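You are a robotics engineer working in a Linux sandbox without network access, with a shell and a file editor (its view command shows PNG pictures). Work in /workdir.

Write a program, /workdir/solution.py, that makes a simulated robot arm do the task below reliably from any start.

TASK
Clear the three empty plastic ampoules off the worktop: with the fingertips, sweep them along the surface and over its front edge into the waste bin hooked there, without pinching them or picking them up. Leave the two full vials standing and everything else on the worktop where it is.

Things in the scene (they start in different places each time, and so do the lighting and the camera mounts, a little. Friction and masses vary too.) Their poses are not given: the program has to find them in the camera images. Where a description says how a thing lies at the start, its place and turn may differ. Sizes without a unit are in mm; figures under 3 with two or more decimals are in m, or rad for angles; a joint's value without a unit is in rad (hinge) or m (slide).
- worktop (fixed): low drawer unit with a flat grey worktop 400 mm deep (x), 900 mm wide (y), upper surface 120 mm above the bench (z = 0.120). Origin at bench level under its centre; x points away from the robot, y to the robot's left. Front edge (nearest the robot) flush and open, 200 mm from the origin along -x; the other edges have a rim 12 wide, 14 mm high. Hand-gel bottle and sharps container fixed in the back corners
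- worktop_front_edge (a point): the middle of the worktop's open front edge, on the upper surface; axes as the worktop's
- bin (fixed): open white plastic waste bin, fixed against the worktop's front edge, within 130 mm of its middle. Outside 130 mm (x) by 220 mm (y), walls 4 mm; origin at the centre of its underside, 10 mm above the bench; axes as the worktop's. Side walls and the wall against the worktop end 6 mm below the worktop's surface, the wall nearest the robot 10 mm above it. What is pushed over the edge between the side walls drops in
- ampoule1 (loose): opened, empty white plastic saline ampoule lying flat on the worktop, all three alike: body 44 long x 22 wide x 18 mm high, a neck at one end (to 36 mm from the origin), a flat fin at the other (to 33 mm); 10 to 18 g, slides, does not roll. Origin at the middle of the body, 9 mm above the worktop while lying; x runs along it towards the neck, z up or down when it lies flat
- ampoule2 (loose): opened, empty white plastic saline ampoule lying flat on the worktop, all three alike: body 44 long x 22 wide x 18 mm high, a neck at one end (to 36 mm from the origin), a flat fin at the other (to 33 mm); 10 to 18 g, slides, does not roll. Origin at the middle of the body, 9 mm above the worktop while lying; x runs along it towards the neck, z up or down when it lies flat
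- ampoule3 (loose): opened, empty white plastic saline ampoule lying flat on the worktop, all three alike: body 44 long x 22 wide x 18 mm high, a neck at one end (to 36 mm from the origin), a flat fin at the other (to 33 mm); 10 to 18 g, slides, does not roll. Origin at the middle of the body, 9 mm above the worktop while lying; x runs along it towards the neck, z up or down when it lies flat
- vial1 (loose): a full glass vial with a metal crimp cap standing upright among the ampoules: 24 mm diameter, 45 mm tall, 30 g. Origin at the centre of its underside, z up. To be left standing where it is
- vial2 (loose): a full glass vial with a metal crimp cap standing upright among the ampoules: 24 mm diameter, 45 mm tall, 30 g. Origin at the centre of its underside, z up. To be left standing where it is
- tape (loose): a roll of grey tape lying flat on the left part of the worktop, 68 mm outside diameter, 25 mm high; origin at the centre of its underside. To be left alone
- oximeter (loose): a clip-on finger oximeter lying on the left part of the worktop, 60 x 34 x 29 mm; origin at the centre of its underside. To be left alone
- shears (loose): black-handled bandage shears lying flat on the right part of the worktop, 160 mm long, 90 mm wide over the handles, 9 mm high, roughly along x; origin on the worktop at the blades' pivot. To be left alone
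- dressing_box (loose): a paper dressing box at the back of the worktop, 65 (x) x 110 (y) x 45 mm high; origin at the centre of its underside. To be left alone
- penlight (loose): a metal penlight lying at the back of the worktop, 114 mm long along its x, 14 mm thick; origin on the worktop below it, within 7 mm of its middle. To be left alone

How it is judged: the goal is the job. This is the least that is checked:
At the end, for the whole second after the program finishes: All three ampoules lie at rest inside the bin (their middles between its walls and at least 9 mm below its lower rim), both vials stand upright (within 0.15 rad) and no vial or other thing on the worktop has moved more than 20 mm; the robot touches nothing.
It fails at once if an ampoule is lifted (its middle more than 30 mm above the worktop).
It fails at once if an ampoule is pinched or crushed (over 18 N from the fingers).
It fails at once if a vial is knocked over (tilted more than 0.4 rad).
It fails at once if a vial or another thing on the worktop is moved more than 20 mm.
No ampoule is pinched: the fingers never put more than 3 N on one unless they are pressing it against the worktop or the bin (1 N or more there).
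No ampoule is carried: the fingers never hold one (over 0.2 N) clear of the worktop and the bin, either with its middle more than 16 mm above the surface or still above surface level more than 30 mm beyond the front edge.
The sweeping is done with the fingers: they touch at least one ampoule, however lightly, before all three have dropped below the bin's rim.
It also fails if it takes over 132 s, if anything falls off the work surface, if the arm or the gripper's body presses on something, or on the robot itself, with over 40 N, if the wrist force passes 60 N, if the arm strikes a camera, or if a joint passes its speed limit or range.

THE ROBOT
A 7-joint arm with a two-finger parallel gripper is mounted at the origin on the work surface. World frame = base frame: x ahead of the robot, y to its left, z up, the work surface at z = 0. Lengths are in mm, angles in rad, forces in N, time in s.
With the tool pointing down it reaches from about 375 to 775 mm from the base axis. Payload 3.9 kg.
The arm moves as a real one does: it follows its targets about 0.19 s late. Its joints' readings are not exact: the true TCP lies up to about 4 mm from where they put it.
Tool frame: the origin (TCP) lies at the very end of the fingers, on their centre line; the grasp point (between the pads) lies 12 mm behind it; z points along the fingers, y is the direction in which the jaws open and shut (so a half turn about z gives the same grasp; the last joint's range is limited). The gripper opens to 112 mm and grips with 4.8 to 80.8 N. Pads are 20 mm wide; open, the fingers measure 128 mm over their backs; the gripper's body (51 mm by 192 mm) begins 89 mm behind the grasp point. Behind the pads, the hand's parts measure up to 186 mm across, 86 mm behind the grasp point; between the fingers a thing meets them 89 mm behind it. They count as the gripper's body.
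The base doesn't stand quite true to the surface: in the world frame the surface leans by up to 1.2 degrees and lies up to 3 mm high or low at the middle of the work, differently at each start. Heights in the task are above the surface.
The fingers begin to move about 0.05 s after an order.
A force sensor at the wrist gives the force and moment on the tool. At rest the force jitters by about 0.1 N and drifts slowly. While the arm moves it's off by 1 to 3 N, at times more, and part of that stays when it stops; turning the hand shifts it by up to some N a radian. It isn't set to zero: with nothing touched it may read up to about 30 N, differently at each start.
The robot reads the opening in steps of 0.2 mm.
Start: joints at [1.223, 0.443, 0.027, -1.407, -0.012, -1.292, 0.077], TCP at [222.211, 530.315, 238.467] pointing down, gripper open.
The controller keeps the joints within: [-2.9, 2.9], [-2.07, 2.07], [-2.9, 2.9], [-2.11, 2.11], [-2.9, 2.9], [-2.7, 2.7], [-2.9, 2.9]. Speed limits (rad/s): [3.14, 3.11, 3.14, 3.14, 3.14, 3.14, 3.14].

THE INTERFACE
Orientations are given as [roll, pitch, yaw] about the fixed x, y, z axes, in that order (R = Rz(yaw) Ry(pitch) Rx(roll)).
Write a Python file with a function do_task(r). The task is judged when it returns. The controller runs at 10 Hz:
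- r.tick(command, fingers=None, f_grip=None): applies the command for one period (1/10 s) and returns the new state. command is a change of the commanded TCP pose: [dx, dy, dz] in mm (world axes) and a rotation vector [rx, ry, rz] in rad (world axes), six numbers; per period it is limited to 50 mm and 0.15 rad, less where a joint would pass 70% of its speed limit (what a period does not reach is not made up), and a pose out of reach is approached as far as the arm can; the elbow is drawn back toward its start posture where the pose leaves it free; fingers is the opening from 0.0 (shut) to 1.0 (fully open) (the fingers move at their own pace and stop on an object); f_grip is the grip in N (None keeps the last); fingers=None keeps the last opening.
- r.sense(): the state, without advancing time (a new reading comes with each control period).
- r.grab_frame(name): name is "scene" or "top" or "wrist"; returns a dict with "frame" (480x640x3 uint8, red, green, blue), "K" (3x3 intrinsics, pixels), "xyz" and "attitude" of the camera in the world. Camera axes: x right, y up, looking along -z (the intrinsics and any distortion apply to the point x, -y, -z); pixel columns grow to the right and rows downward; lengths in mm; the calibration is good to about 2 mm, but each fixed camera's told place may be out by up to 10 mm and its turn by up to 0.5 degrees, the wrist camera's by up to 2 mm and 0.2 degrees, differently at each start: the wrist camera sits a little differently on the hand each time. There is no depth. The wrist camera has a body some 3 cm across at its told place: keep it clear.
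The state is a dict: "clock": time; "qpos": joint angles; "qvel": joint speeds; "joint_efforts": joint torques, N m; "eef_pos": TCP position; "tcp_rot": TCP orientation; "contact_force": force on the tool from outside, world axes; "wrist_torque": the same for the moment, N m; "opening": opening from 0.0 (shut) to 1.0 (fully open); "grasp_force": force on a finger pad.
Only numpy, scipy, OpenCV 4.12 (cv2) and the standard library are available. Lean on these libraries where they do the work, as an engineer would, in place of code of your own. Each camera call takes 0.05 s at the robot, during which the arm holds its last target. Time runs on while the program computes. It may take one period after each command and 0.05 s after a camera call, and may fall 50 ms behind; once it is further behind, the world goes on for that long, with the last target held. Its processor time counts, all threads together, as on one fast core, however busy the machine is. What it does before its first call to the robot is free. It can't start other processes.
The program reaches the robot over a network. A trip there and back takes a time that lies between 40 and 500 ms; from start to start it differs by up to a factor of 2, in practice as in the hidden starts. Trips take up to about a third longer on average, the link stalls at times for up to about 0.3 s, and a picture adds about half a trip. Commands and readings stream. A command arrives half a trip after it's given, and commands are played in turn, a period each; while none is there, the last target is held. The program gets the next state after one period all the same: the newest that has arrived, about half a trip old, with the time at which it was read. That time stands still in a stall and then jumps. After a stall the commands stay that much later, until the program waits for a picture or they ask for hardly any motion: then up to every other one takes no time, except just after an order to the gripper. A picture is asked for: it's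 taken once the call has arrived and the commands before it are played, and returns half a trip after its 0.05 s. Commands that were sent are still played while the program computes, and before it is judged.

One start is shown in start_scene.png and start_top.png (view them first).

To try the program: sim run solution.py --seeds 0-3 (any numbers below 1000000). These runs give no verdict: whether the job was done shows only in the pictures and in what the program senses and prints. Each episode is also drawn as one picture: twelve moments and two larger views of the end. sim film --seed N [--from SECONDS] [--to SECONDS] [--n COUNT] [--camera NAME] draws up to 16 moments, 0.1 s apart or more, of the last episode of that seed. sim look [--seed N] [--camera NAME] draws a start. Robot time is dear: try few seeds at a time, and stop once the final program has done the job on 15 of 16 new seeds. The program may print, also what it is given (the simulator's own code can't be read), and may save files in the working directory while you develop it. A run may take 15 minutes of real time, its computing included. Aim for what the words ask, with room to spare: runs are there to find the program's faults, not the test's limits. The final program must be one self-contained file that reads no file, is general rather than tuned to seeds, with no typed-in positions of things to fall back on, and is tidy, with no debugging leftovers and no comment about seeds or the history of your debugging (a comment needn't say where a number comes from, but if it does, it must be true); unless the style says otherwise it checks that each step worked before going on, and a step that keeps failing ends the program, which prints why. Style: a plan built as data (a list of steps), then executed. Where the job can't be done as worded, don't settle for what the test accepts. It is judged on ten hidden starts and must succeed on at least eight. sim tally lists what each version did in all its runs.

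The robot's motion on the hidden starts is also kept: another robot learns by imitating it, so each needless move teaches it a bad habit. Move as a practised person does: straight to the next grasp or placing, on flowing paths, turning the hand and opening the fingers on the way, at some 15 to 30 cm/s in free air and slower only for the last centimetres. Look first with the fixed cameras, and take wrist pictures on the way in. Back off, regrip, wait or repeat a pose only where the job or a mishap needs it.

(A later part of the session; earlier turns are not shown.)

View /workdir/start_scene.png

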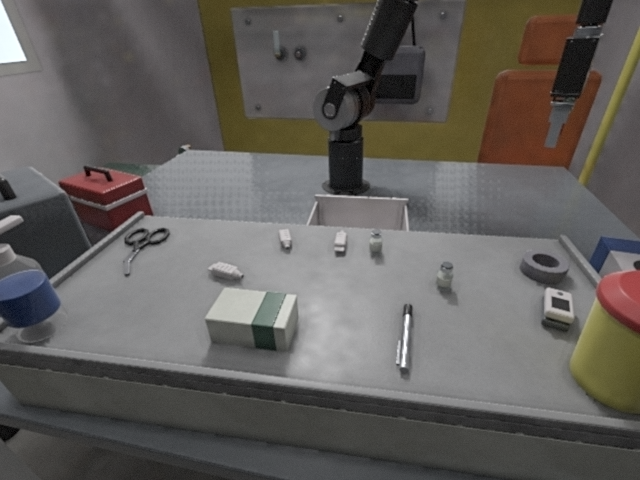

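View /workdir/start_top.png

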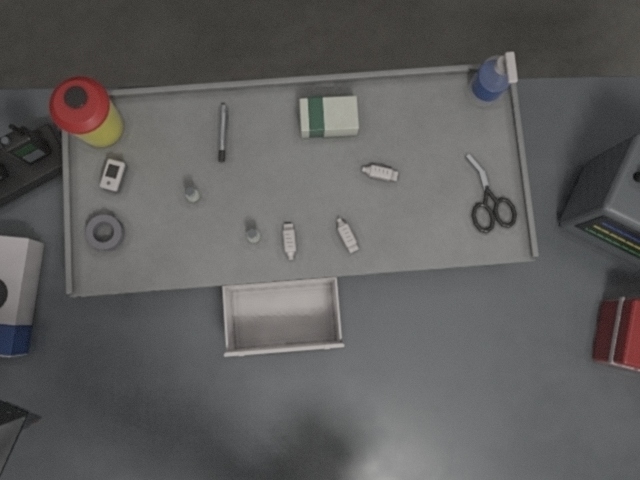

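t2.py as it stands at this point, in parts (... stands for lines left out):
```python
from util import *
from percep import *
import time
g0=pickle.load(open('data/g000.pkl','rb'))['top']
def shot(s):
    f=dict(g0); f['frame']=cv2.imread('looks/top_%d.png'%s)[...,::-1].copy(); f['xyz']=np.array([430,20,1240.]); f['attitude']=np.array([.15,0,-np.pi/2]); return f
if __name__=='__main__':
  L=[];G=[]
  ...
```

```bash
cd /workdir; cat > solution.py <<'E'
"""Sweep three empty ampoules off the worktop into the bin with the fingertips.

The top camera gives a map of the worktop. Each ampoule gets a route to the bin that a flat
pusher can follow without losing it, and the routes become a list of steps. Wrist pictures on
the way in tie the map to the arm and give the worktop's height and lean, so that the fingertips
can skim the surface without touching it. The scene camera confirms each sweep.

The map's frame is the bin's: origin on the worktop's front edge at the middle of the bin,
x into the worktop, y to the left. Lengths are in mm, angles in rad.
"""
from dataclasses import dataclass

import cv2
import numpy as np
from scipy import ndimage
from scipy.optimize import least_squares
from scipy.spatial.transform import Rotation
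from scipy.stats import siegelslopes

# Sizes of things
TOP_Z, TOP_DEPTH, TOP_WIDTH = 120.0, 400.0, 900.0
BIN_DEPTH, BIN_WIDTH, BIN_RIM = 130.0, 220.0, -6.0
BIN_OFFSET = 130.0                      # the most the bin is off the middle of the edge
CORNER_ZONE = 155.0                     # the tall containers stand within this of the back corners
AMPOULES, VIALS = 3, 2
AMPOULE_HEIGHT = 18.0
MARK_PITCH, MARK_LENGTH = 8.0, 12.0     # the four lines printed across an ampoule
VIAL_RADIUS, VIAL_SHOULDER = 12.0, 30.0
CELL = 2.0                              # size of a map cell

# The robot
PERIOD = 0.1
REACH = (380.0, 772.0)
WRIST_RANGE = 2.6                       # hand's yaw either side of the direction from the base
FULL_OPENING = 112.0
FINGER_WIDTH, FINGER_THICKNESS = 22.0, 8.0
CAMERA_OFFSET = (78.0, 20.0)            # wrist camera from the TCP, along and left of the hand's yaw

# Motion
SKIM, HOVER, SURVEY_HEIGHT = 6.5, 75.0, 130.0      # fingertip heights above the worktop
FREE_SPEED, SWEEP_SPEED, LANDING_SPEED = 280.0, 140.0, 50.0
FREE_TURN_RATE, SWEEP_TURN_RATE = 1.35, 1.1
ACCELERATION = 500.0
STAND_OFF = 6.0                         # gap between fingers and ampoule on landing
RUB_FORCE, JAM_FORCE = 7.0, 25.0

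# Routes
STRIDE = 10.0
CLEARANCE, COMFORT = 5.0, 28.0          # least and preferred distance from other things
EDGE_MARGIN = 24.0                      # beside the bin, an ampoule's middle keeps this far from the edge
BIN_WINDOW = 55.0                       # and it crosses the edge within this of the bin's middle
OVERRUN = 25.0                          # how far beyond the edge it is pushed
RELANDING_COST, TURNING_COST = 300.0, 35.0         # in mm of sweeping: each time, and per rad

ATTEMPTS = 3
TIME_LIMIT = 115.0


class StepFailed(Exception):
    pass


# ---------------------------------------------------------------------------- geometry

def wrap(angle):
    return (angle + np.pi) % (2 * np.pi) - np.pi


def unit(angle):
    return np.stack([np.cos(angle), np.sin(angle)], axis=-1)


def turn(angle):
    return np.column_stack([unit(angle), unit(angle + np.pi / 2)])


def place(frame, point):
    """A point given in the planar frame (x, y, angle), in that frame's parent."""
    return np.asarray(frame[:2]) + np.asarray(point) @ turn(frame[2]).T


def as_complex(points):
    points = np.asarray(points)
    return points[..., 0] + 1j * points[..., 1]


def as_points(numbers):
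    return np.stack([np.real(numbers), np.imag(numbers)], axis=-1)


class Grid:
    """A raster over x and y ranges of a planar frame: columns run along x, rows along y."""

    def __init__(self, xs, ys, cell, frame=(0.0, 0.0, 0.0)):
        self.corner, self.cell, self.frame = np.array([xs[0], ys[0]], float), cell, frame
        self.x, self.y = np.meshgrid(*(np.arange(low, high + cell / 2, cell) for low, high in (xs, ys)))

    def point(self, col_row):
        return self.corner + self.cell * np.asarray(col_row)

    def lookup(self, raster, points):
        index = np.rint((points - self.corner) / self.cell).astype(int)
        return raster[index[..., 1].clip(0, raster.shape[0] - 1), index[..., 0].clip(0, raster.shape[1] - 1)]

    def distance(self, point):
        return np.hypot(self.x - point[0], self.y - point[1])

    def from_ampoule(self, pose):
        """Roughly the signed distance to the outline of an ampoule whose neck points along the pose."""
        (c, s), dx, dy = unit(pose[2]), self.x - pose[0], self.y - pose[1]
        along, across = c * dx + s * dy, c * dy - s * dx
        beside = abs(across) - np.interp(along, [-23, -22, 21, 22, 30], [8.5, 11, 11, 9, 4.3])
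        beyond = abs(along - 1.5) - 34.5
        return np.where((beside > 0) & (beyond > 0), np.hypot(beside, beyond), np.maximum(beside, beyond))


class View:
    """A picture and the camera that took it."""

    def __init__(self, shot):
        self.grey = cv2.cvtColor(shot["frame"], cv2.COLOR_RGB2GRAY).astype(np.float32)
        self.centre = np.asarray(shot["xyz"], float)
        axes = Rotation.from_euler("xyz", shot["attitude"]).as_matrix() * [1, -1, -1]
        self.projection = shot["K"] @ np.column_stack([axes.T, -axes.T @ self.centre])

    def rectify(self, grid, z):
        """The picture's brightness as it falls on a grid lying level at height z."""
        to_world = np.zeros((4, 3))
        to_world[:2, :2] = turn(grid.frame[2]) * grid.cell
        to_world[:, 2] = *place(grid.frame, grid.corner), z, 1
        return cv2.warpPerspective(self.grey, self.projection @ to_world, grid.x.shape[::-1],
                                   flags=cv2.INTER_CUBIC | cv2.WARP_INVERSE_MAP,
                                   borderMode=cv2.BORDER_REPLICATE).clip(5, 255)


# ---------------------------------------------------------------------------- vision

def blur(image, sigma):
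    return cv2.GaussianBlur(image, (0, 0), sigma)


def disc(radius):
    return cv2.getStructuringElement(cv2.MORPH_ELLIPSE, (2 * round(radius / CELL) + 1,) * 2)


def distance_to(mask):
    return cv2.distanceTransform((~mask).astype(np.uint8), cv2.DIST_L2, cv2.DIST_MASK_PRECISE) * CELL


def blobs(mask):
    labels, count = ndimage.label(mask, np.ones((3, 3)))
    return (labels == k for k in range(1, count + 1))


def contrast(grey):
    """Log brightness of a map-scale raster, relative to the bare worktop round about."""
    ground = cv2.medianBlur(np.pad(grey.astype(np.uint8), 30, "reflect"), 61)[30:-30, 30:-30]
    return np.log(grey / blur(ground.astype(np.float32), 4))


def whites(level):
    """Mask of the white things in a contrast raster."""
    mask = cv2.morphologyEx((blur(level, 0.8) > 0.12).astype(np.uint8), cv2.MORPH_CLOSE, disc(2))
    return cv2.morphologyEx(mask, cv2.MORPH_OPEN, disc(2)) > 0


def marked(level, keep):
    """Filled mask of whatever differs from the bare worktop, shadows included."""
    edges = np.hypot(*np.gradient(blur(level, 0.7))) > 0.035
    mask = ndimage.binary_closing(edges | (level > 0.15) | (level < -0.14), disc(4))
    return ndimage.binary_erosion(ndimage.binary_fill_holes(mask & keep))


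def spot_bin(view):
    """The bin's frame, roughly, from its white outline."""
    outline = Grid((-BIN_DEPTH - 10, 10), (-BIN_WIDTH / 2 - 10, BIN_WIDTH / 2 + 10), CELL)
    outside = np.maximum(abs(outline.x + BIN_DEPTH / 2) - BIN_DEPTH / 2, abs(outline.y) - BIN_WIDTH / 2)
    wall, beyond = (outside > -5) & (outside < 0), (outside > 2) & (outside < 7)
    template = (wall / wall.sum() - beyond / beyond.sum()).astype(np.float32)
    found = []
    for angle in np.linspace(-0.18, 0.18, 13):
        grid = Grid((REACH[0] - BIN_DEPTH, REACH[1]), (-TOP_WIDTH / 2, TOP_WIDTH / 2), CELL, (0, 0, angle))
        match = cv2.matchTemplate(np.log(view.rectify(grid, TOP_Z + BIN_RIM)), template, cv2.TM_CCORR)
        _, score, _, at = cv2.minMaxLoc(match)
        found.append((score, *place(grid.frame, grid.point(at) - outline.corner), angle))
    score, *frame = max(found)
    if score < 0.12:
        raise StepFailed("the top camera shows no bin")
    return np.array(frame)


def white_edge(view, z, frame, slack, half_length):
    """Where a white wall on a frame's -x side ends, near the frame's y axis: a point and the normal's angle."""
    grid = Grid((-slack, slack), (-half_length, half_length), 0.5, frame)
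    image = cv2.GaussianBlur(np.log(view.rectify(grid, z)), (0, 0), 1.5, sigmaY=6)
    fall, along = -np.gradient(image, axis=1)[::8], grid.y[::8, 0]
    cols = fall[:, 1:-1].argmax(axis=1) + 1
    before, peak, after = (fall[np.arange(len(fall)), cols + k] for k in (-1, 0, 1))
    between_cells = 0.5 * (before - after) / np.minimum(before - 2 * peak + after, -1e-6)
    across = grid.x[0, cols] + grid.cell * between_cells.clip(-1, 1)
    slope, offset = siegelslopes(across, along)
    good = abs(across - offset - slope * along) < 1.0
    if good.mean() < 0.5:
        raise StepFailed("a wall of the bin is not clear in the picture")
    slope, offset = np.polyfit(along[good], across[good], 1)
    return place(frame, (offset, 0)), frame[2] - np.arctan(slope)


def measure_bin(view, frame, z, slack):
    """The bin's frame, and a point on the outer edge of each side wall, for a worktop at height z."""
    edge, angle = white_edge(view, z, frame, slack, 80)
    sides = []
    for sign in (1, -1):
        guess = (*place((*edge, angle), (-45, sign * BIN_WIDTH / 2)), angle + sign * np.pi / 2)
        sides.append(white_edge(view, z + BIN_RIM, guess, slack, 32)[0])
    left = unit(angle + np.pi / 2)
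    return np.array([*(edge + left * (left @ (np.mean(sides, axis=0) - edge))), angle]), np.array(sides)


def worktop_middle(view, frame):
    """The y of the worktop's middle in the bin's frame, from its two side rims."""
    half = TOP_WIDTH / 2 + BIN_OFFSET + 30
    wide = Grid((20, 250), (-half, half), CELL, frame)
    steps = abs(np.gradient(np.log(view.rectify(wide, TOP_Z + 10)), axis=0))
    lines = ndimage.uniform_filter1d(np.median(steps, axis=1), 9)
    apart = round((TOP_WIDTH - 12) / CELL)
    return wide.y[np.argmax(lines[apart:] * lines[:-apart]), 0] + apart * CELL / 2


def spot_ampoules(grid, level, allowed):
    """Poses of the plain white blobs that best fit an ampoule's outline."""
    found = []
    for blob in blobs(whites(level)):
        points = np.column_stack([grid.x[blob], grid.y[blob]])
        if not 600 < len(points) * CELL ** 2 < 2000 or not grid.lookup(allowed, points.mean(axis=0)):
            continue
        (middle,), (axis, _) = cv2.PCACompute(points, None)
        near, fits = grid.distance(middle) < 45, []
        for neck in np.arctan2(axis[1], axis[0]) + np.array([0, np.pi]):
            pose = (*(middle + unit(neck)), neck)
            outline = grid.from_ampoule(pose)[near]
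            plain = np.percentile(level[near][outline < -5], 10) > -0.05
            fit = np.corrcoef((0.5 - outline / 4).clip(0, 1), level[near].clip(0, 0.25))[0, 1]
            fits.append((fit * plain, pose))
        found.append(max(fits))
    poses = [np.array(pose) for fit, pose in sorted(found, reverse=True)[:AMPOULES] if fit > 0.7]
    if len(poses) < AMPOULES:
        raise StepFailed(f"the top camera shows {len(poses)} ampoules, not {AMPOULES}")
    return poses


def spot_vials(grid, level, allowed, from_ampoules):
    """Places of the vials' shoulders: each shows as a thin light ring on a small patch of its own."""
    smooth = np.where(from_ampoules < 5, 0, blur(level, 0.4))
    ridge = cv2.morphologyEx(smooth, cv2.MORPH_TOPHAT, disc(4)) * (from_ampoules > 10)

    def ring(image, radius):
        return np.array([cv2.warpAffine(image, np.column_stack([np.eye(2), step * radius / CELL]), image.shape[::-1])
                         for step in unit(np.arange(24) * np.pi / 12)])

    lighter = np.tanh((ring(smooth, VIAL_RADIUS - 2) - ring(smooth, VIAL_RADIUS + 3)) / 0.15).mean(axis=0)
    rim = np.tanh(ring(ridge, VIAL_RADIUS - 2) / 0.1).mean(axis=0)
    patches = marked(level, from_ampoules > 16)
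    score = np.sqrt(rim * (lighter + 0.15).clip(0)) * (allowed & (from_ampoules > VIAL_RADIUS + 2))
    score[distance_to(patches) > 6] *= 0.3
    for blob in blobs(patches):
        if blob.sum() * CELL ** 2 > 2500:
            score[distance_to(blob) < 10] *= 0.3
    vials = []
    for _ in range(VIALS):
        _, best, _, at = cv2.minMaxLoc(score)
        if best < 0.1:
            raise StepFailed(f"the top camera shows {len(vials)} vials, not {VIALS}")
        vials.append(grid.point(at))
        score[grid.distance(vials[-1]) < 40] = 0
    return vials


def spot_clutter(level, from_known):
    """Mask of everything else on the worktop, less the shadows of the ampoules and vials."""
    clutter = np.zeros(level.shape, bool)
    for blob in blobs(marked(level, from_known > 7)):
        if blob.sum() > 10 and (from_known[blob].min() > 14 or from_known[blob].max() > 55):
            clutter |= blob
    return clutter


def measure_ampoule(view, guess, z, slack, angles):
    """Find an ampoule's printed lines near a point, for a worktop at height z.

    Returns the middles of the two outer lines, the one nearer the neck first.
    """
    face = Grid((-16, 16), (-7.2, 7.2), 0.4)
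    from_line = abs(abs(abs(face.x) - MARK_PITCH) - MARK_PITCH / 2)
    lines = np.exp(-0.5 * (from_line / 0.55) ** 2) * (MARK_LENGTH / 2 + 0.5 - abs(face.y)).clip(0, 1)
    template = (1 - lines).astype(np.float32)
    found = []
    for angle in angles:
        grid = Grid((-slack - 16, slack + 16), (-slack - 8, slack + 8), face.cell, (*guess, angle))
        image = blur(view.rectify(grid, z + AMPOULE_HEIGHT), 0.8)
        _, score, _, at = cv2.minMaxLoc(cv2.matchTemplate(image, template, cv2.TM_CCOEFF_NORMED))
        found.append((score, at, grid, image))
    score, at, grid, image = max(found, key=lambda item: item[0])
    if score < 0.55:
        raise StepFailed("the wrist camera shows no ampoule where one should be")
    try:
        _, warp = cv2.findTransformECC(template, image, np.column_stack([np.eye(2), at]).astype(np.float32),
                                       cv2.MOTION_AFFINE, (cv2.TERM_CRITERIA_COUNT, 25, 0), None, 1)
    except cv2.error as error:
        raise StepFailed("the ampoule's lines are not clear in the wrist picture") from error
    outer = (np.array([[1.5, 0], [-1.5, 0]]) * MARK_PITCH - face.corner) / face.cell
    ends = place(grid.frame, grid.point(outer @ warp[:, :2].T + warp[:, 2]))

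    # Beside the line of the neck, the fin's end is white and the neck's end shows the worktop.
    top = np.array([*ends.mean(axis=0), z + AMPOULE_HEIGHT])
    body = Grid((-31, 31), (-7, 7), 0.5, (*top[:2], np.angle(as_complex(ends[0] - ends[1]))))
    image = view.rectify(body, z + AMPOULE_HEIGHT / 2)
    flanks = [image[(sign * body.x > 28.5) & (abs(body.y) > 5.5)].mean() for sign in (1, -1)]
    return ends if flanks[0] < flanks[1] else ends[::-1]


# ---------------------------------------------------------------------------- what is known of the worktop

@dataclass
class Gauge:
    """Sight lines from the wrist camera to two points a known length apart, at a known height above the worktop."""
    camera: np.ndarray
    rays: np.ndarray
    length: float
    height: float

    @classmethod
    def through(cls, view, points, z, length, height):
        return cls(view.centre, np.column_stack([points, [z + height] * 2]) - view.centre, length, height)

    def points(self, plane):
        """Where the sight lines end if the worktop is the plane z = a x + b y + c."""
        normal = np.array([-plane[0], -plane[1], 1])
        reach = (plane[2] + self.height - normal @ self.camera) / (self.rays @ normal)
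        return self.camera + self.rays * reach[:, None]

    def misfit(self, plane):
        """By how much the plane lies too low for the length to come out right."""
        a, b = self.points(plane)
        return (np.linalg.norm(a - b) / self.length - 1) * -self.rays[0, 2]


class Worktop:
    """The map from the top camera, and its place in the arm's world as the wrist camera refines it."""

    def __init__(self, top):
        frame, _ = measure_bin(top, spot_bin(top), TOP_Z, 8)
        middle, z = worktop_middle(top, frame), TOP_Z + 12
        self.grid = grid = Grid((6, TOP_DEPTH - 30), middle + np.array([-1, 1]) * (TOP_WIDTH / 2 - 24), CELL, frame)
        self.corners = TOP_DEPTH + 1j * (middle + np.array([-1, 1]) * TOP_WIDTH / 2)
        self.work_area = (grid.x < 0.7 * TOP_DEPTH) & (abs(grid.y - middle) < 0.39 * TOP_WIDTH)

        self.origin, self.axis = as_complex(frame), np.exp(1j * frame[2])
        self.matches, self.gauges = [], []
        self.plane = np.array([0, 0, TOP_Z])

        level = contrast(top.rectify(grid, z))
        self.ampoules = dict(enumerate(spot_ampoules(grid, level, self.work_area)))
        self.undisturbed = set(self.ampoules)
        from_ampoules = np.min([grid.from_ampoule(pose) for pose in self.ampoules.values()], axis=0)
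        shoulders = spot_vials(grid, level, self.work_area, from_ampoules)
        clutter = spot_clutter(level, np.min([from_ampoules, *(grid.distance(s) - VIAL_RADIUS for s in shoulders)], axis=0))

        below_camera = self.to_map(top.centre[:2])
        parallax = (TOP_Z + VIAL_SHOULDER - z) / (top.centre[2] - z)
        self.vials = [shoulder + parallax * (below_camera - shoulder) for shoulder in shoulders]
        # The clutter's mask takes in a dark fringe round each thing, a few mm wide.
        self.from_fixed = np.min([distance_to(clutter) + 3, *(grid.distance(v) - VIAL_RADIUS for v in self.vials)], axis=0)

    @property
    def angle(self):
        return np.angle(self.axis)

    def to_world(self, points):
        return as_points(self.origin + self.axis * as_complex(points))

    def to_map(self, points):
        return as_points((as_complex(points) - self.origin) / self.axis)

    def height(self, points):
        return np.asarray(points) @ self.plane[:2] + self.plane[2]

    def add_gauge(self, gauge):
        """Refit the surface to all gauges, holding its lean near level where they say nothing."""
        if abs(gauge.misfit(self.plane)) > (12 if self.gauges else 15):
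            raise StepFailed("the wrist picture gives an impossible height for the worktop")
        self.gauges.append(gauge)
        self.plane = least_squares(lambda plane: [*(g.misfit(plane) for g in self.gauges), *plane[:2] / 0.012],
                                   self.plane, x_scale=[0.01, 0.01, 5]).x

    def add_match(self, in_map, in_world):
        """Refit the map's shift, turn and scale to all points seen by both cameras."""
        self.matches.append((as_complex(in_map), as_complex(in_world)))
        lever = 150.0       # the top camera's own turn and scale count as much as a match this far out
        rows = [[1, point] for point, _ in self.matches] + [[0, lever]]
        targets = [point for _, point in self.matches] + [lever * np.exp(1j * self.grid.frame[2])]
        self.origin, self.axis = np.linalg.lstsq(np.array(rows), np.array(targets), rcond=None)[0]


class Watch:
    """Tells from the scene camera where ampoules lie, by comparison with its first picture."""

    def __init__(self, scene, worktop):
        grid, slack = worktop.grid, 25
        expected = np.any([grid.from_ampoule(pose) < 0 for pose in worktop.ampoules.values()], axis=0)
        level = contrast(scene.rectify(grid, TOP_Z + AMPOULE_HEIGHT)).clip(0, 0.25)
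        match = cv2.matchTemplate(np.pad(level, slack), expected.astype(np.float32), cv2.TM_CCORR)
        shift = (np.array(cv2.minMaxLoc(match)[3]) - slack) * CELL
        self.grid = Grid(grid.x[0, [0, -1]], grid.y[[0, -1], 0], CELL, (*place(grid.frame, shift), grid.frame[2]))
        others = whites(contrast(scene.rectify(self.grid, TOP_Z + AMPOULE_HEIGHT))) & (distance_to(expected) > 10)
        self.watched = worktop.work_area & (distance_to(others) > 6)

    def ampoules(self, scene):
        level = contrast(scene.rectify(self.grid, TOP_Z + AMPOULE_HEIGHT))
        return [np.array([self.grid.x[blob].mean(), self.grid.y[blob].mean()])
                for blob in blobs(whites(level) & self.watched)
                if 450 < blob.sum() * CELL ** 2 < 3000 and level[blob].max() > 0.2]


# ---------------------------------------------------------------------------- routes

@dataclass(frozen=True)
class Push:
    """A way of putting the edges of both fingers against an ampoule."""
    name: str
    headings: tuple     # directions of travel, from the direction of the ampoule's neck
    gap: float          # between the fingers
    behind: float       # the TCP behind the ampoule's middle while pushing
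    landing: float      # and where the fingers come down
    radius: float       # tightest bend on which the ampoule stays square to the fingers
    cost: float         # per mm

    def footprint(self):
        """Discs that cover the ampoule and then the fingers: centres (ahead + j left) and radii."""
        body = np.array([-24, -12, 0, 12, 24]) * np.exp(1j * self.headings[0])
        fingers = [along - self.behind + 0.5j * side * (self.gap + FINGER_THICKNESS)
                   for along in (-7, 7) for side in (-1, 1)]
        return np.array([*body, *fingers]), np.array([12.0] * 5 + [6.0] * 4)


PUSHES = (
    Push("side", (np.pi / 2, -np.pi / 2), 26.0, 22.0, 11 + FINGER_WIDTH / 2 + STAND_OFF, 45.0, 1.0),
    Push("neck", (np.pi,), 15.0, 36.0, 36 + FINGER_WIDTH / 2 + STAND_OFF, 150.0, 2.0),
    Push("fin", (0.0,), 4.0, 44.0, 33 + FINGER_WIDTH / 2 + STAND_OFF, np.inf, 2.5),
)
SIDE = 0


@dataclass
class Stroke:
    """One continuous push, in the map."""
    push: Push
    track: np.ndarray   # rows of x, y and heading of the ampoule's middle
    yaw: float          # the hand's yaw less the heading: a whole number of half turns
    neck: float         # the neck's direction less the heading

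    @property
    def drops(self):
        return self.track[-1, 0] < 0


class Router:
    """A* over arcs that a flat pusher can follow, expanding a batch of nodes at a time.

    An ampoule that is hemmed in is first pushed end on; the fingers may then land again at its side.
    """
    NODE = np.dtype([("at", complex), ("heading", float), ("yaw", float), ("neck", float), ("push", int),
                     ("bend", float), ("cost", float), ("lands", bool), ("parent", int)])
    BENDS = np.array([-1, -0.4, 0, 0.4, 1])
    BATCH, ROUNDS = 250, 300
    CENTRES, RADII = (np.array(part) for part in zip(*(push.footprint() for push in PUSHES)))
    BEHIND, LANDING, RADIUS, COST = (np.array([getattr(push, name) for push in PUSHES])
                                     for name in ("behind", "landing", "radius", "cost"))

    def __init__(self, worktop, others):
        self.worktop = worktop
        self.free = np.min([worktop.from_fixed, *(worktop.grid.from_ampoule(pose) for pose in others)], axis=0)

    def room(self, at, heading, push, part):
        """Distance from some of the footprint's discs to the nearest other thing."""
        centres = at[:, None] + np.exp(1j * heading)[:, None] * self.CENTRES[push, part]
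        return (self.worktop.grid.lookup(self.free, as_points(centres)) - self.RADII[push, part]).min(axis=1)

    def hand_fits(self, nodes, behind):
        """Whether the arm can hold the hand there, with its body clear of the tall containers."""
        top, ahead = self.worktop, np.exp(1j * nodes["heading"])
        tcp = nodes["at"] - behind * ahead
        world = top.origin + top.axis * tcp
        wrist = nodes["heading"] + nodes["yaw"] + top.angle - np.angle(world)
        fits = (abs(world) > REACH[0]) & (abs(world) < REACH[1]) & (abs(wrist) < WRIST_RANGE)
        for corner in top.corners:
            fits &= np.minimum(abs(tcp + 72j * ahead - corner), abs(tcp - 72j * ahead - corner)) > CORNER_ZONE + 32
        return fits

    def land(self, at, neck, hand, cost, parent, pushes, clearance):
        """Nodes for each way of landing at ampoules, given the hand's yaw beforehand."""
        options = []
        for push in pushes:
            for heading in PUSHES[push].headings:
                for half_turns in (-1, 0, 1):
                    nodes = np.zeros(len(at), self.NODE)
                    nodes["at"], nodes["heading"], nodes["neck"] = at, wrap(neck + heading), -heading
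                    nodes["yaw"] = np.pi * (half_turns - np.round(nodes["heading"] / np.pi))
                    nodes["cost"] = cost + TURNING_COST * abs(nodes["heading"] + nodes["yaw"] - hand)
                    nodes["push"], nodes["lands"], nodes["parent"] = push, True, parent
                    options.append(nodes)
        nodes = np.concatenate(options)
        landing = self.LANDING[nodes["push"]]
        back = (landing - self.BEHIND[nodes["push"]]) * np.exp(1j * nodes["heading"])
        room = self.room(nodes["at"] - back, nodes["heading"], nodes["push"], slice(5, None))
        nodes["cost"] += 2.5 * (clearance + 10 - room).clip(0) ** 2
        return nodes[(room > clearance) & self.hand_fits(nodes, landing)]

    def advance(self, parents, indices):
        """The feasible nodes one stride on."""
        nodes = np.repeat(parents, len(self.BENDS))
        push, bend = nodes["push"], np.tile(self.BENDS, len(parents))
        turned = STRIDE * bend / self.RADIUS[push]
        nodes["at"] += STRIDE * np.exp(1j * (nodes["heading"] + turned / 2))
        nodes["heading"] += turned
        x, y = nodes["at"].real, abs(nodes["at"].imag)
        room = self.room(nodes["at"], nodes["heading"], push, slice(None))
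        crowding = (1 - room / COMFORT).clip(0)
        brink = (1 - x / 55).clip(0, 1) * ((y - 30) / 25).clip(0, 1)
        nodes["cost"] += (STRIDE * (self.COST[push] + 0.7 * bend ** 2 + 12 * crowding ** 2 + 3 * brink)
                          + 6 * abs(bend - nodes["bend"]))
        nodes["bend"], nodes["lands"], nodes["parent"] = bend, False, np.repeat(indices, len(self.BENDS))
        over_bin = (y < BIN_WINDOW) & ((x > 10) | (np.cos(nodes["heading"]) < -0.7))
        return nodes[(room > CLEARANCE) & ((x > EDGE_MARGIN) | over_bin) & self.hand_fits(nodes, self.BEHIND[push])]

    def route(self, pose, hand):
        """The cheapest strokes from a pose into the bin, and their cost; no strokes if there is no way."""
        fresh = self.land(as_complex(pose)[None], pose[2], hand, 0.0, -1, range(len(PUSHES)), CLEARANCE)
        waiting, done, seen, best = fresh[:0], [], set(), None
        for _ in range(self.ROUNDS):
            arrived = fresh["at"].real < -OVERRUN
            for node in fresh[arrived]:
                if best is None or node["cost"] < best["cost"]:
                    best = node
            waiting = np.concatenate([waiting, fresh[~arrived]])
            x, y = waiting["at"].real, abs(waiting["at"].imag)
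            estimate = waiting["cost"] + 1.3 * np.hypot(x + OVERRUN, (y - BIN_WINDOW / 2).clip(0))
            order = np.argsort(estimate)
            waiting = waiting[order[estimate[order] < (np.inf if best is None else best["cost"])]]
            if not len(waiting):
                break
            batch, waiting = waiting[:self.BATCH], waiting[self.BATCH:]
            cells = np.column_stack([as_points(batch["at"]) / 6, (batch["heading"] + batch["yaw"]) / 0.08,
                                     np.round(batch["yaw"] / np.pi) % 2, batch["push"]]).round().astype(int)
            batch = batch[[not (cell in seen or seen.add(cell)) for cell in map(tuple, cells.tolist())]]
            indices = sum(map(len, done)) + np.arange(len(batch))
            done.append(batch)
            fresh = self.advance(batch, indices)
            end_on = (batch["push"] != SIDE) & ~batch["lands"] & (batch["at"].real > 2 * EDGE_MARGIN)
            if end_on.any():
                stop = batch[end_on]
                fresh = np.concatenate([fresh, self.land(
                    stop["at"], stop["heading"] + stop["neck"], stop["heading"] + stop["yaw"],
                    stop["cost"] + RELANDING_COST, indices[end_on], [SIDE], CLEARANCE + 8)])
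        if best is None:
            return [], np.inf
        return self.strokes(best, np.concatenate(done)), best["cost"]

    @staticmethod
    def strokes(node, done):
        strokes, track = [], []
        while True:
            track.insert(0, (node["at"].real, node["at"].imag, node["heading"]))
            if node["lands"]:
                strokes.insert(0, Stroke(PUSHES[node["push"]], np.array(track), node["yaw"], node["neck"]))
                track = []
            if node["parent"] < 0:
                return strokes
            node = done[node["parent"]]


# ---------------------------------------------------------------------------- motion

def bezier(*controls):
    """Points along a Bezier curve."""
    points, t = np.array(controls, float)[:, None], np.linspace(0, 1, 40)[:, None]
    while len(points) > 1:
        points = (1 - t) * points[:-1] + t * points[1:]
    return points[0]


def pace(path, speeds, turn_rates):
    """Sample a path of x, y, z, yaw once a period, from rest to rest, within each point's limits."""
    steps = np.diff(path, axis=0)
    moved, turned = np.linalg.norm(steps[:, :3], axis=1), abs(steps[:, 3])
    length = np.hypot(moved, 100 * turned) + 1e-6
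    limit = length / np.maximum(np.maximum(moved / speeds[1:], turned / turn_rates[1:]), 1e-8)
    along = np.r_[0, np.cumsum(length)]
    squared, gain = np.r_[0, np.minimum(limit[:-1], limit[1:]), 0] ** 2, 2 * ACCELERATION * along
    squared = np.minimum(np.minimum.accumulate(squared - gain) + gain,
                         np.minimum.accumulate((squared + gain)[::-1])[::-1] - gain)
    speed = np.sqrt(squared.clip(0))
    times = np.r_[0, np.cumsum(2 * length / np.maximum(speed[:-1] + speed[1:], 1e-3))]
    ticks = np.linspace(0, times[-1], int(np.ceil(times[-1] / PERIOD)) + 1)
    poses = np.column_stack([np.interp(ticks, times, column) for column in path.T])
    return ndimage.convolve1d(np.vstack([poses, poses[-1]]), [0.2, 0.6, 0.2], axis=0, mode="nearest")[1:]


class Arm:
    """Streams paths to the robot with the hand pointing down, and keeps count of the commanded pose."""

    def __init__(self, robot):
        self.robot, self.state = robot, robot.sense()
        self.pose = np.array([*self.state["eef_pos"], self.state["tcp_rot"][2]])

    def tick(self, pose, gap=None):
        change = pose - self.pose
        self.state = self.robot.tick([*change[:3], 0, 0, change[3]], fingers=None if gap is None else gap / FULL_OPENING)
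        self.pose = pose

    def fly(self, path, gap=None):
        limits = np.ones(len(path))
        for pose in pace(path, FREE_SPEED * limits, FREE_TURN_RATE * limits):
            self.tick(pose, gap)

    def skim(self, path, speeds, turn_rates):
        """Follow a path close to the surface, rising if the fingers rub and getting clear if they jam."""
        rest, rise, wait = np.array(self.state["contact_force"]), 0.0, 0
        for pose in pace(path, speeds, turn_rates):
            self.tick(pose + [0, 0, rise, 0])
            force, wait = self.state["contact_force"] - rest, wait - 1
            if np.linalg.norm(force) > JAM_FORCE:
                self.fly(bezier(self.pose, [*self.pose[:2], path[-1, 2], self.pose[3]]))
                return False
            if force[2] > RUB_FORCE and wait <= 0:
                rise, wait = rise + 2.5, 6      # the readings take that many periods to show the effect
        return True

    def picture(self, camera):
        """Take a picture where the last path ends, and check that the arm got there."""
        view = View(self.robot.grab_frame(camera))
        self.state = self.robot.sense()
        for _ in range(10):
            if np.linalg.norm(self.state["eef_pos"] - self.pose[:3]) < 10:
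                return view
            self.tick(self.pose)
        self.pose = np.array([*self.state["eef_pos"], self.pose[3] + wrap(self.state["tcp_rot"][2] - self.pose[3])])
        raise StepFailed("the arm did not reach its target")


# ---------------------------------------------------------------------------- the plan

@dataclass
class Step:
    action: str
    ampoule: int = None
    stroke: Stroke = None


def plan_ampoule(number, strokes):
    steps = [Step(action, number, stroke) for stroke in strokes for action in ("look", "sweep")]
    return steps + [Step("confirm", number)]


def plan_clearing(worktop, hand):
    """Steps for all ampoules still on the worktop, always the easiest one next."""
    left, steps = dict(worktop.ampoules), []
    while left:
        for number in sorted(left, key=lambda n: np.hypot(*left[n][:2])):
            strokes, _ = Router(worktop, [left[n] for n in left if n != number]).route(left[number], hand)
            if strokes:
                break
        else:
            if steps:
                return steps + [Step("replan")]
            raise StepFailed("no ampoule has a clear way to the bin")
        steps += plan_ampoule(number, strokes)
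        hand = strokes[-1].track[-1, 2] + strokes[-1].yaw
        del left[number]
    return steps


class Job:
    """Carries out the steps. A step returns a list of steps if the rest of the plan must change."""

    def __init__(self, robot):
        top, scene = View(robot.grab_frame("top")), View(robot.grab_frame("scene"))
        self.arm, self.worktop = Arm(robot), Worktop(top)
        self.watch = Watch(scene, self.worktop)
        self.misses, self.lost = 0, set()

    @property
    def hand(self):
        """The hand's yaw in the map."""
        return self.arm.pose[3] - self.worktop.angle

    def above(self, points, height, yaw):
        """Hand poses in the world, from points and yaws in the map and heights above the worktop."""
        world = self.worktop.to_world(points)
        return np.stack(np.broadcast_arrays(world[..., 0], world[..., 1], self.worktop.height(world) + height,
                                            yaw + self.worktop.angle), axis=-1)

    def fly_to(self, goal, gap):
        if np.linalg.norm((goal - self.arm.pose) * [1, 1, 1, 100]) > 3:
            self.arm.fly(bezier(self.arm.pose, goal), gap)

    def survey(self, step, rest):
        """On the way in, measure the bin, and with it the worktop's height at the edge."""
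        top, first = self.worktop, rest[0].stroke
        yaw = np.clip(first.track[0, 2] + first.yaw, -0.3, 0.3)
        self.fly_to(self.above(np.array([15, 35]) - turn(yaw) @ CAMERA_OFFSET, SURVEY_HEIGHT, yaw), first.push.gap)
        view = self.arm.picture("wrist")
        frame, sides = measure_bin(view, (*top.to_world((0, 0)), top.angle), TOP_Z, 28)
        gauge = Gauge.through(view, sides, TOP_Z, BIN_WIDTH, BIN_RIM)
        top.add_gauge(gauge)
        top.add_match((0, 0), measure_bin(view, frame, top.height(frame[:2]), 8)[0][:2])

    def look(self, step, rest):
        """Come to the ampoule, measure it, and lay its route from where it really lies."""
        top, number, stroke = self.worktop, step.ampoule, step.stroke
        pose, yaw = top.ampoules[number], stroke.track[0, 2] + stroke.yaw
        self.fly_to(self.above(pose[:2] - stroke.push.landing * unit(yaw), HOVER, yaw), stroke.push.gap)
        view, guess = self.arm.picture("wrist"), top.to_world(pose[:2])
        if number in top.undisturbed:
            slack, angles = 15, pose[2] + top.angle + np.linspace(-0.2, 0.2, 5)
        else:
            slack, angles = 40, np.arange(0, np.pi, np.pi / 24)
        z = top.height(guess)
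        gauge = Gauge.through(view, measure_ampoule(view, guess, z, slack, angles), z, 3 * MARK_PITCH, AMPOULE_HEIGHT)
        top.add_gauge(gauge)
        ends = gauge.points(top.plane)[:, :2]
        if number in top.undisturbed:
            top.add_match(pose[:2], ends.mean(axis=0))
            top.undisturbed.remove(number)
        neck, fin = top.to_map(ends)
        top.ampoules[number] = pose = np.array([*(neck + fin) / 2, np.angle(as_complex(neck - fin))])
        strokes, _ = Router(top, [p for n, p in top.ampoules.items() if n != number]).route(pose, self.hand)
        if not strokes:
            return self.replan(step, rest)
        return plan_ampoule(number, strokes)[1:] + [later for later in rest if later.ampoule != number]

    def sweep(self, step, rest):
        """Come down behind the ampoule, push it along its track and lift off, all in one movement."""
        stroke, push = step.stroke, step.stroke.push
        coarse = np.arange(len(stroke.track))
        track = np.column_stack([np.interp(np.arange(0, coarse[-1] + 0.1, 0.2), coarse, c) for c in stroke.track.T])
        ahead, yaws = unit(track[:, 2]), track[:, 2] + stroke.yaw
        pushing = self.above(track[:, :2] - push.behind * ahead, SKIM, yaws)

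        def at_start(behind, height):
            return self.above(track[0, :2] - behind * ahead[0], height, yaws[0])

        def at_end(behind, height):
            return self.above(track[-1, :2] - behind * ahead[-1], height, yaws[-1])

        over, low = at_start(push.landing, HOVER), at_start(push.landing, SKIM + 5)
        if abs(over[3] - self.arm.pose[3]) > 0.3 or abs(self.arm.state["opening"] * FULL_OPENING - push.gap) > 3:
            self.fly_to(over, push.gap)
        descent = bezier(self.arm.pose, over, (over + low) / 2, low)
        closing = bezier(low, at_start(push.landing, SKIM), at_start(push.landing - STAND_OFF, SKIM))
        contact = bezier(closing[-1], pushing[0])[1:-1]
        # Over the bin the hand swings on and up; on the worktop it eases back off the ampoule.
        leave = push.behind - 15 if stroke.drops else push.landing
        lift = bezier(pushing[-1], at_end(leave, SKIM), at_end(leave, SKIM), at_end(leave, HOVER))

        def held_back(poses):
            return np.where(poses[:, 2] < low[2] + 8, LANDING_SPEED, FREE_SPEED)

        parts = [(descent, held_back(descent), FREE_TURN_RATE),
                 (np.vstack([closing[1:], contact]), LANDING_SPEED, SWEEP_TURN_RATE),
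                 (pushing, SWEEP_SPEED / push.cost ** 0.5, SWEEP_TURN_RATE),
                 (lift[1:], SWEEP_SPEED if stroke.drops else held_back(lift[1:]), FREE_TURN_RATE)]
        speeds, turn_rates = (np.concatenate([np.broadcast_to(part[k], len(part[0])) for part in parts]) for k in (1, 2))
        self.worktop.ampoules[step.ampoule] = track[-1] + [0, 0, stroke.neck]
        if not self.arm.skim(np.vstack([part[0] for part in parts]), speeds, turn_rates):
            print("The fingers met something; lifted off.")
            return [Step("confirm", step.ampoule)] + [later for later in rest if later.ampoule != step.ampoule]

    def confirm(self, step, rest):
        """Check that the ampoule has left the worktop; if it has not, go back for it."""
        top = self.worktop
        others = [pose for number, pose in top.ampoules.items() if number != step.ampoule]
        strays = [at for at in self.watch.ampoules(self.arm.picture("scene"))
                  if all(np.linalg.norm(at - pose[:2]) > 35 for pose in others)]
        if not strays:
            del top.ampoules[step.ampoule]
            return None
        self.misses += 1
        if self.misses > ATTEMPTS:
            raise SystemExit
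        print("An ampoule stayed on the worktop; going back for it.")
        top.ampoules[step.ampoule] = np.array([*strays[0], self.hand + np.pi / 2])
        here = Stroke(PUSHES[SIDE], np.array([[*strays[0], np.clip(self.hand, -1, 1)]]), 0.0, np.pi / 2)
        return plan_ampoule(step.ampoule, [here]) + rest

    def replan(self, step, rest):
        return plan_clearing(self.worktop, self.hand)

    def run(self):
        steps, failures = [Step("survey")] + plan_clearing(self.worktop, 0.0), 0
        while steps:
            step, rest = steps[0], steps[1:]
            if self.arm.state["clock"] > TIME_LIMIT:
                raise StepFailed("out of time")
            try:
                changed = getattr(self, step.action)(step, rest)
            except StepFailed as failure:
                failures += 1
                if failures >= ATTEMPTS:
                    raise StepFailed(f"{step.action} keeps failing: {failure}") from failure
                print(f"Trying {step.action} again: {failure}.")
            else:
                steps, failures = rest if changed is None else changed, 0


def do_task(r):
    try:
        Job(r).run()
    except StepFailed as failure:
        print(f"Stopped: {failure}.")
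    else:
        print("All three ampoules were swept over the edge at the bin.")
E
for s in $(seq 60 119); do p=$(sim look --seed $s --camera top | awk '{print $2}'); mv $p looks/top_$s.png; done
cat > t4.py <<'E'
import sys,time,pickle
from solution import *
import solution as S
g0=pickle.load(open('data/g000.pkl','rb'))['top']
def shot(s):
    f=dict(g0); f['frame']=cv2.imread('looks/top_%d.png'%s)[...,::-1].copy(); f['xyz']=np.array([430,20,1240.]); f['attitude']=np.array([.15,0,-np.pi/2]); return f
def draw(w,v,steps,label):
    g=Grid((-40,330),w.grid.y[[0,-1],0],1.5,w.grid.frame)
    im=np.repeat(v.rectify(g,132)[...,None],3,2).astype('u1')
    m=w.grid.lookup(w.from_fixed,np.dstack([g.x,g.y]))<=3; im[m&(g.x>6),2]=200
    px=lambda p: tuple(np.rint((np.asarray(p)[:2]-g.corner)/g.cell).astype(int).tolist())
    for st in steps:
        if st.action!='sweep': continue
        k=st.stroke; col={'side':(0,255,0),'neck':(0,255,255),'fin':(255,255,0)}.get(k.push.name,(255,0,255))
        cv2.polylines(im,[np.array([px(p) for p in k.track])],False,col,1)
        c,r=k.push.footprint(); p=k.track[0]
        for cc,rr in zip(c[5:],r[5:]):
            q=as_complex(p)+np.exp(1j*p[2])*(cc-k.push.landing+k.push.behind); cv2.circle(im,px(as_points(q)),int(rr/1.5),col,1)
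    im=np.ascontiguousarray(np.rot90(im[::-1],1)); cv2.putText(im,label,(5,240),0,0.7,(0,255,255),2)
    return cv2.resize(im,(510,222))
if __name__=='__main__':
  cv2.setNumThreads(1)
  seeds=eval(sys.argv[1]); L=[]
  for s in seeds:
    v=View(shot(s)); t=time.process_time()
    try: w=Worktop(v)
    except StepFailed as e: print(s,'PERCEPTION',e); continue
    t1=time.process_time()
    try: steps=plan_clearing(w,0.)
    except StepFailed as e: steps=[]
    d=[(x.stroke.push.name+str(len(x.stroke.track)) if x.action=='sweep' else 'REPLAN') for x in steps if x.action in('sweep','replan')]
    print(s,'%.2f %.2f'%(t1-t,time.process_time()-t1),*d)
    L.append(draw(w,v,steps,str(s)))
  L+=[L[0]*0]*(-len(L)%32)
  for k in range(len(L)//32): cv2.imwrite('m%d.png'%(k+1),np.vstack([np.hstack(L[i:i+4]) for i in range(32*k,32*k+32,4)]))
E
OMP_NUM_THREADS=1 python3 t4.py "range(120)" | paste - - 
```

View /workdir/m1.png

```text
0 0.43 0.29 side15 side28 side46	1 0.36 0.51 side27 side31 side31
2 0.37 0.47 side11 side25 side41	3 0.30 0.09 neck14 side25 REPLAN
4 0.29 0.26 side17 side29 side39	5 0.29 0.16 side15 side23 side27
6 0.42 0.29 side22 side26 side34	7 0.40 0.32 side9 side32 side28
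8 0.42 1.68 side24 side39 side40	9 0.42 0.18 side21 side33 REPLAN
10 0.41 0.19 side12 side22 side25	11 0.42 0.19 side16 side17 fin6 side25
12 0.45 0.30 side17 side29 side45	13 0.41 0.73 side30 side25 side36
14 0.27 3.10 side32 REPLAN	15 0.35 4.73 side20 REPLAN
16 0.42 0.17 side12 side17 side26	17 0.33 0.18 neck15 side26 side27
18 0.24 0.09 side14 side25 REPLAN	19 0.26 1.19 side10 side20 fin6 side21
20 0.26 1.78 side24 side28 side35	21 0.25 1.33 side20 side21 REPLAN
22 0.29 1.38 fin3 side26 side31 side46	23 0.29 1.72 side13 neck8 side13 side25
24 0.35 1.15 side21 side28 side41	25 0.29 0.21 side21 side27 side28
26 0.31 0.19 side14 side24 side32	27 0.26 0.07 side14 side21 REPLAN
28 0.26 0.30 fin10 side26 side25	29 0.38 0.37 side12 side24 side38
30 0.27 0.92 side31 side23 side37	31 0.25 0.83 fin4 side20 side34 side40
32 0.37 0.19 side19 side19 side25	33 0.38 1.87 side20 side28 side41
34 0.27 0.11 side12 side16 side28	35 0.25 0.80 side18 side31 side37
36 0.30 0.69 side23 side30 side41	37 0.26 0.11 neck11 side23 side24
38 0.38 0.21 side16 side19 side32	39 0.37 0.41 side13 side25 side29
40 0.36 0.36 side8 side36 side45	41 0.39 0.30 neck8 side9 side19 side38
42 0.33 0.24 side10 side27 side43	43 0.28 0.28 side25 side29 side39
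44 0.27 6.98 side22 side34 REPLAN	45 0.37 0.27 side20 side27 side44
46 0.24 0.22 side17 side18 side48	47 0.24 0.12 side18 side15 side27
48 0.28 0.19 side21 side31 side38	49 0.28 0.44 fin7 side13 side19 side36
50 0.24 0.44 neck15 side21 side44	51 0.26 0.11 side13 side19 side24
52 0.25 0.87 neck26 side41 REPLAN	53 0.29 0.17 side24 side25 side33
54 0.23 0.15 side16 side24 side32	55 0.22 0.92 side22 side26 side37
56 0.24 0.80 side19 side26 side47	57 0.26 2.25 side31 side23 REPLAN
58 0.24 0.18 side17 side31 side40	59 0.22 0.11 side11 side22 side30
60 0.23 0.99 side25 side34 side27	61 0.24 0.31 side17 side26 side45
62 0.26 2.90 side21 REPLAN	63 0.25 0.28 side21 side21 side27
64 0.25 1.80 side28 side29 REPLAN	65 0.28 2.00 side19 neck6 side26 side32
66 0.36 0.17 side22 side27 side29	67 0.28 1.25 fin11 side32 side41
68 0.39 0.21 side20 side25 side26	69 0.38 0.19 side17 side18 side33
70 0.38 0.26 side19 side29 side30	71 0.36 1.05 side24 side31 side33
72 0.39 0.28 side22 fin10 side24 side27	73 0.27 0.13 side11 side19 side35
74 0.27 0.17 side22 side27 side31	75 0.30 0.23 side15 side22 side42
76 0.26 0.63 side21 side24 side46	77 0.27 0.23 fin5 side11 side17 side43
78 0.36 0.31 side13 side24 side34	79 0.32 0.29 side12 side27 side46
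80 0.34 0.15 side11 side25 side36	81 0.27 0.16 side21 side26 side36
82 0.25 0.12 side14 side22 side32	83 0.23 0.15 side19 side26 side27
84 0.29 0.20 side16 side28 side28	85 0.37 0.59 side20 side25 side30
86 0.23 0.17 side15 side32 side29	87 0.26 0.18 side18 side20 side20
88 0.34 0.13 side16 side23 side30	89 0.23 0.34 side19 side25 side45
90 0.24 0.12 side15 side25 side28	91 0.22 0.20 side19 side26 side46
92 0.25 0.79 neck24 side42 REPLAN	93 0.31 2.47 side18 REPLAN
94 0.24 0.79 side23 side41 side42	95 0.21 0.13 side16 side22 side30
96 0.21 0.13 side17 side23 side36	97 0.24 1.35 neck16 side32 REPLAN
98 0.23 1.35 side26 side23 REPLAN	99 0.24 0.11 side12 side18 side24
100 0.36 0.27 side22 side29 side29	101 0.34 4.76 side33 side42 REPLAN
102 0.26 0.15 fin12 side23 side35	103 0.25 0.16 side16 side26 side35
104 0.26 0.19 neck11 side28 side42	105 0.27 0.46 side23 side25 side36
106 0.34 0.31 side17 side18 side31	107 0.31 0.27 side18 side24 side49
108 0.35 3.18 side16 side30 side21	109 0.37 1.63 side17 side28 side23
110 0.36 1.81 side15 side28 REPLAN	111 0.38 0.27 side22 side36 REPLAN
112 0.35 1.01 side22 fin14 side27 side42	113 0.35 0.12 side15 side23 side29
114 0.26 0.68 side28 neck4 side30 side30	115 0.24 1.20 side29 side27 side34
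116 0.32 0.41 side13 side31 side44	117 0.22 1.24 neck15 side22 side40
118 0.37 0.57 side24 side36 side47	119 0.27 0.67 side21 side28 side41
```

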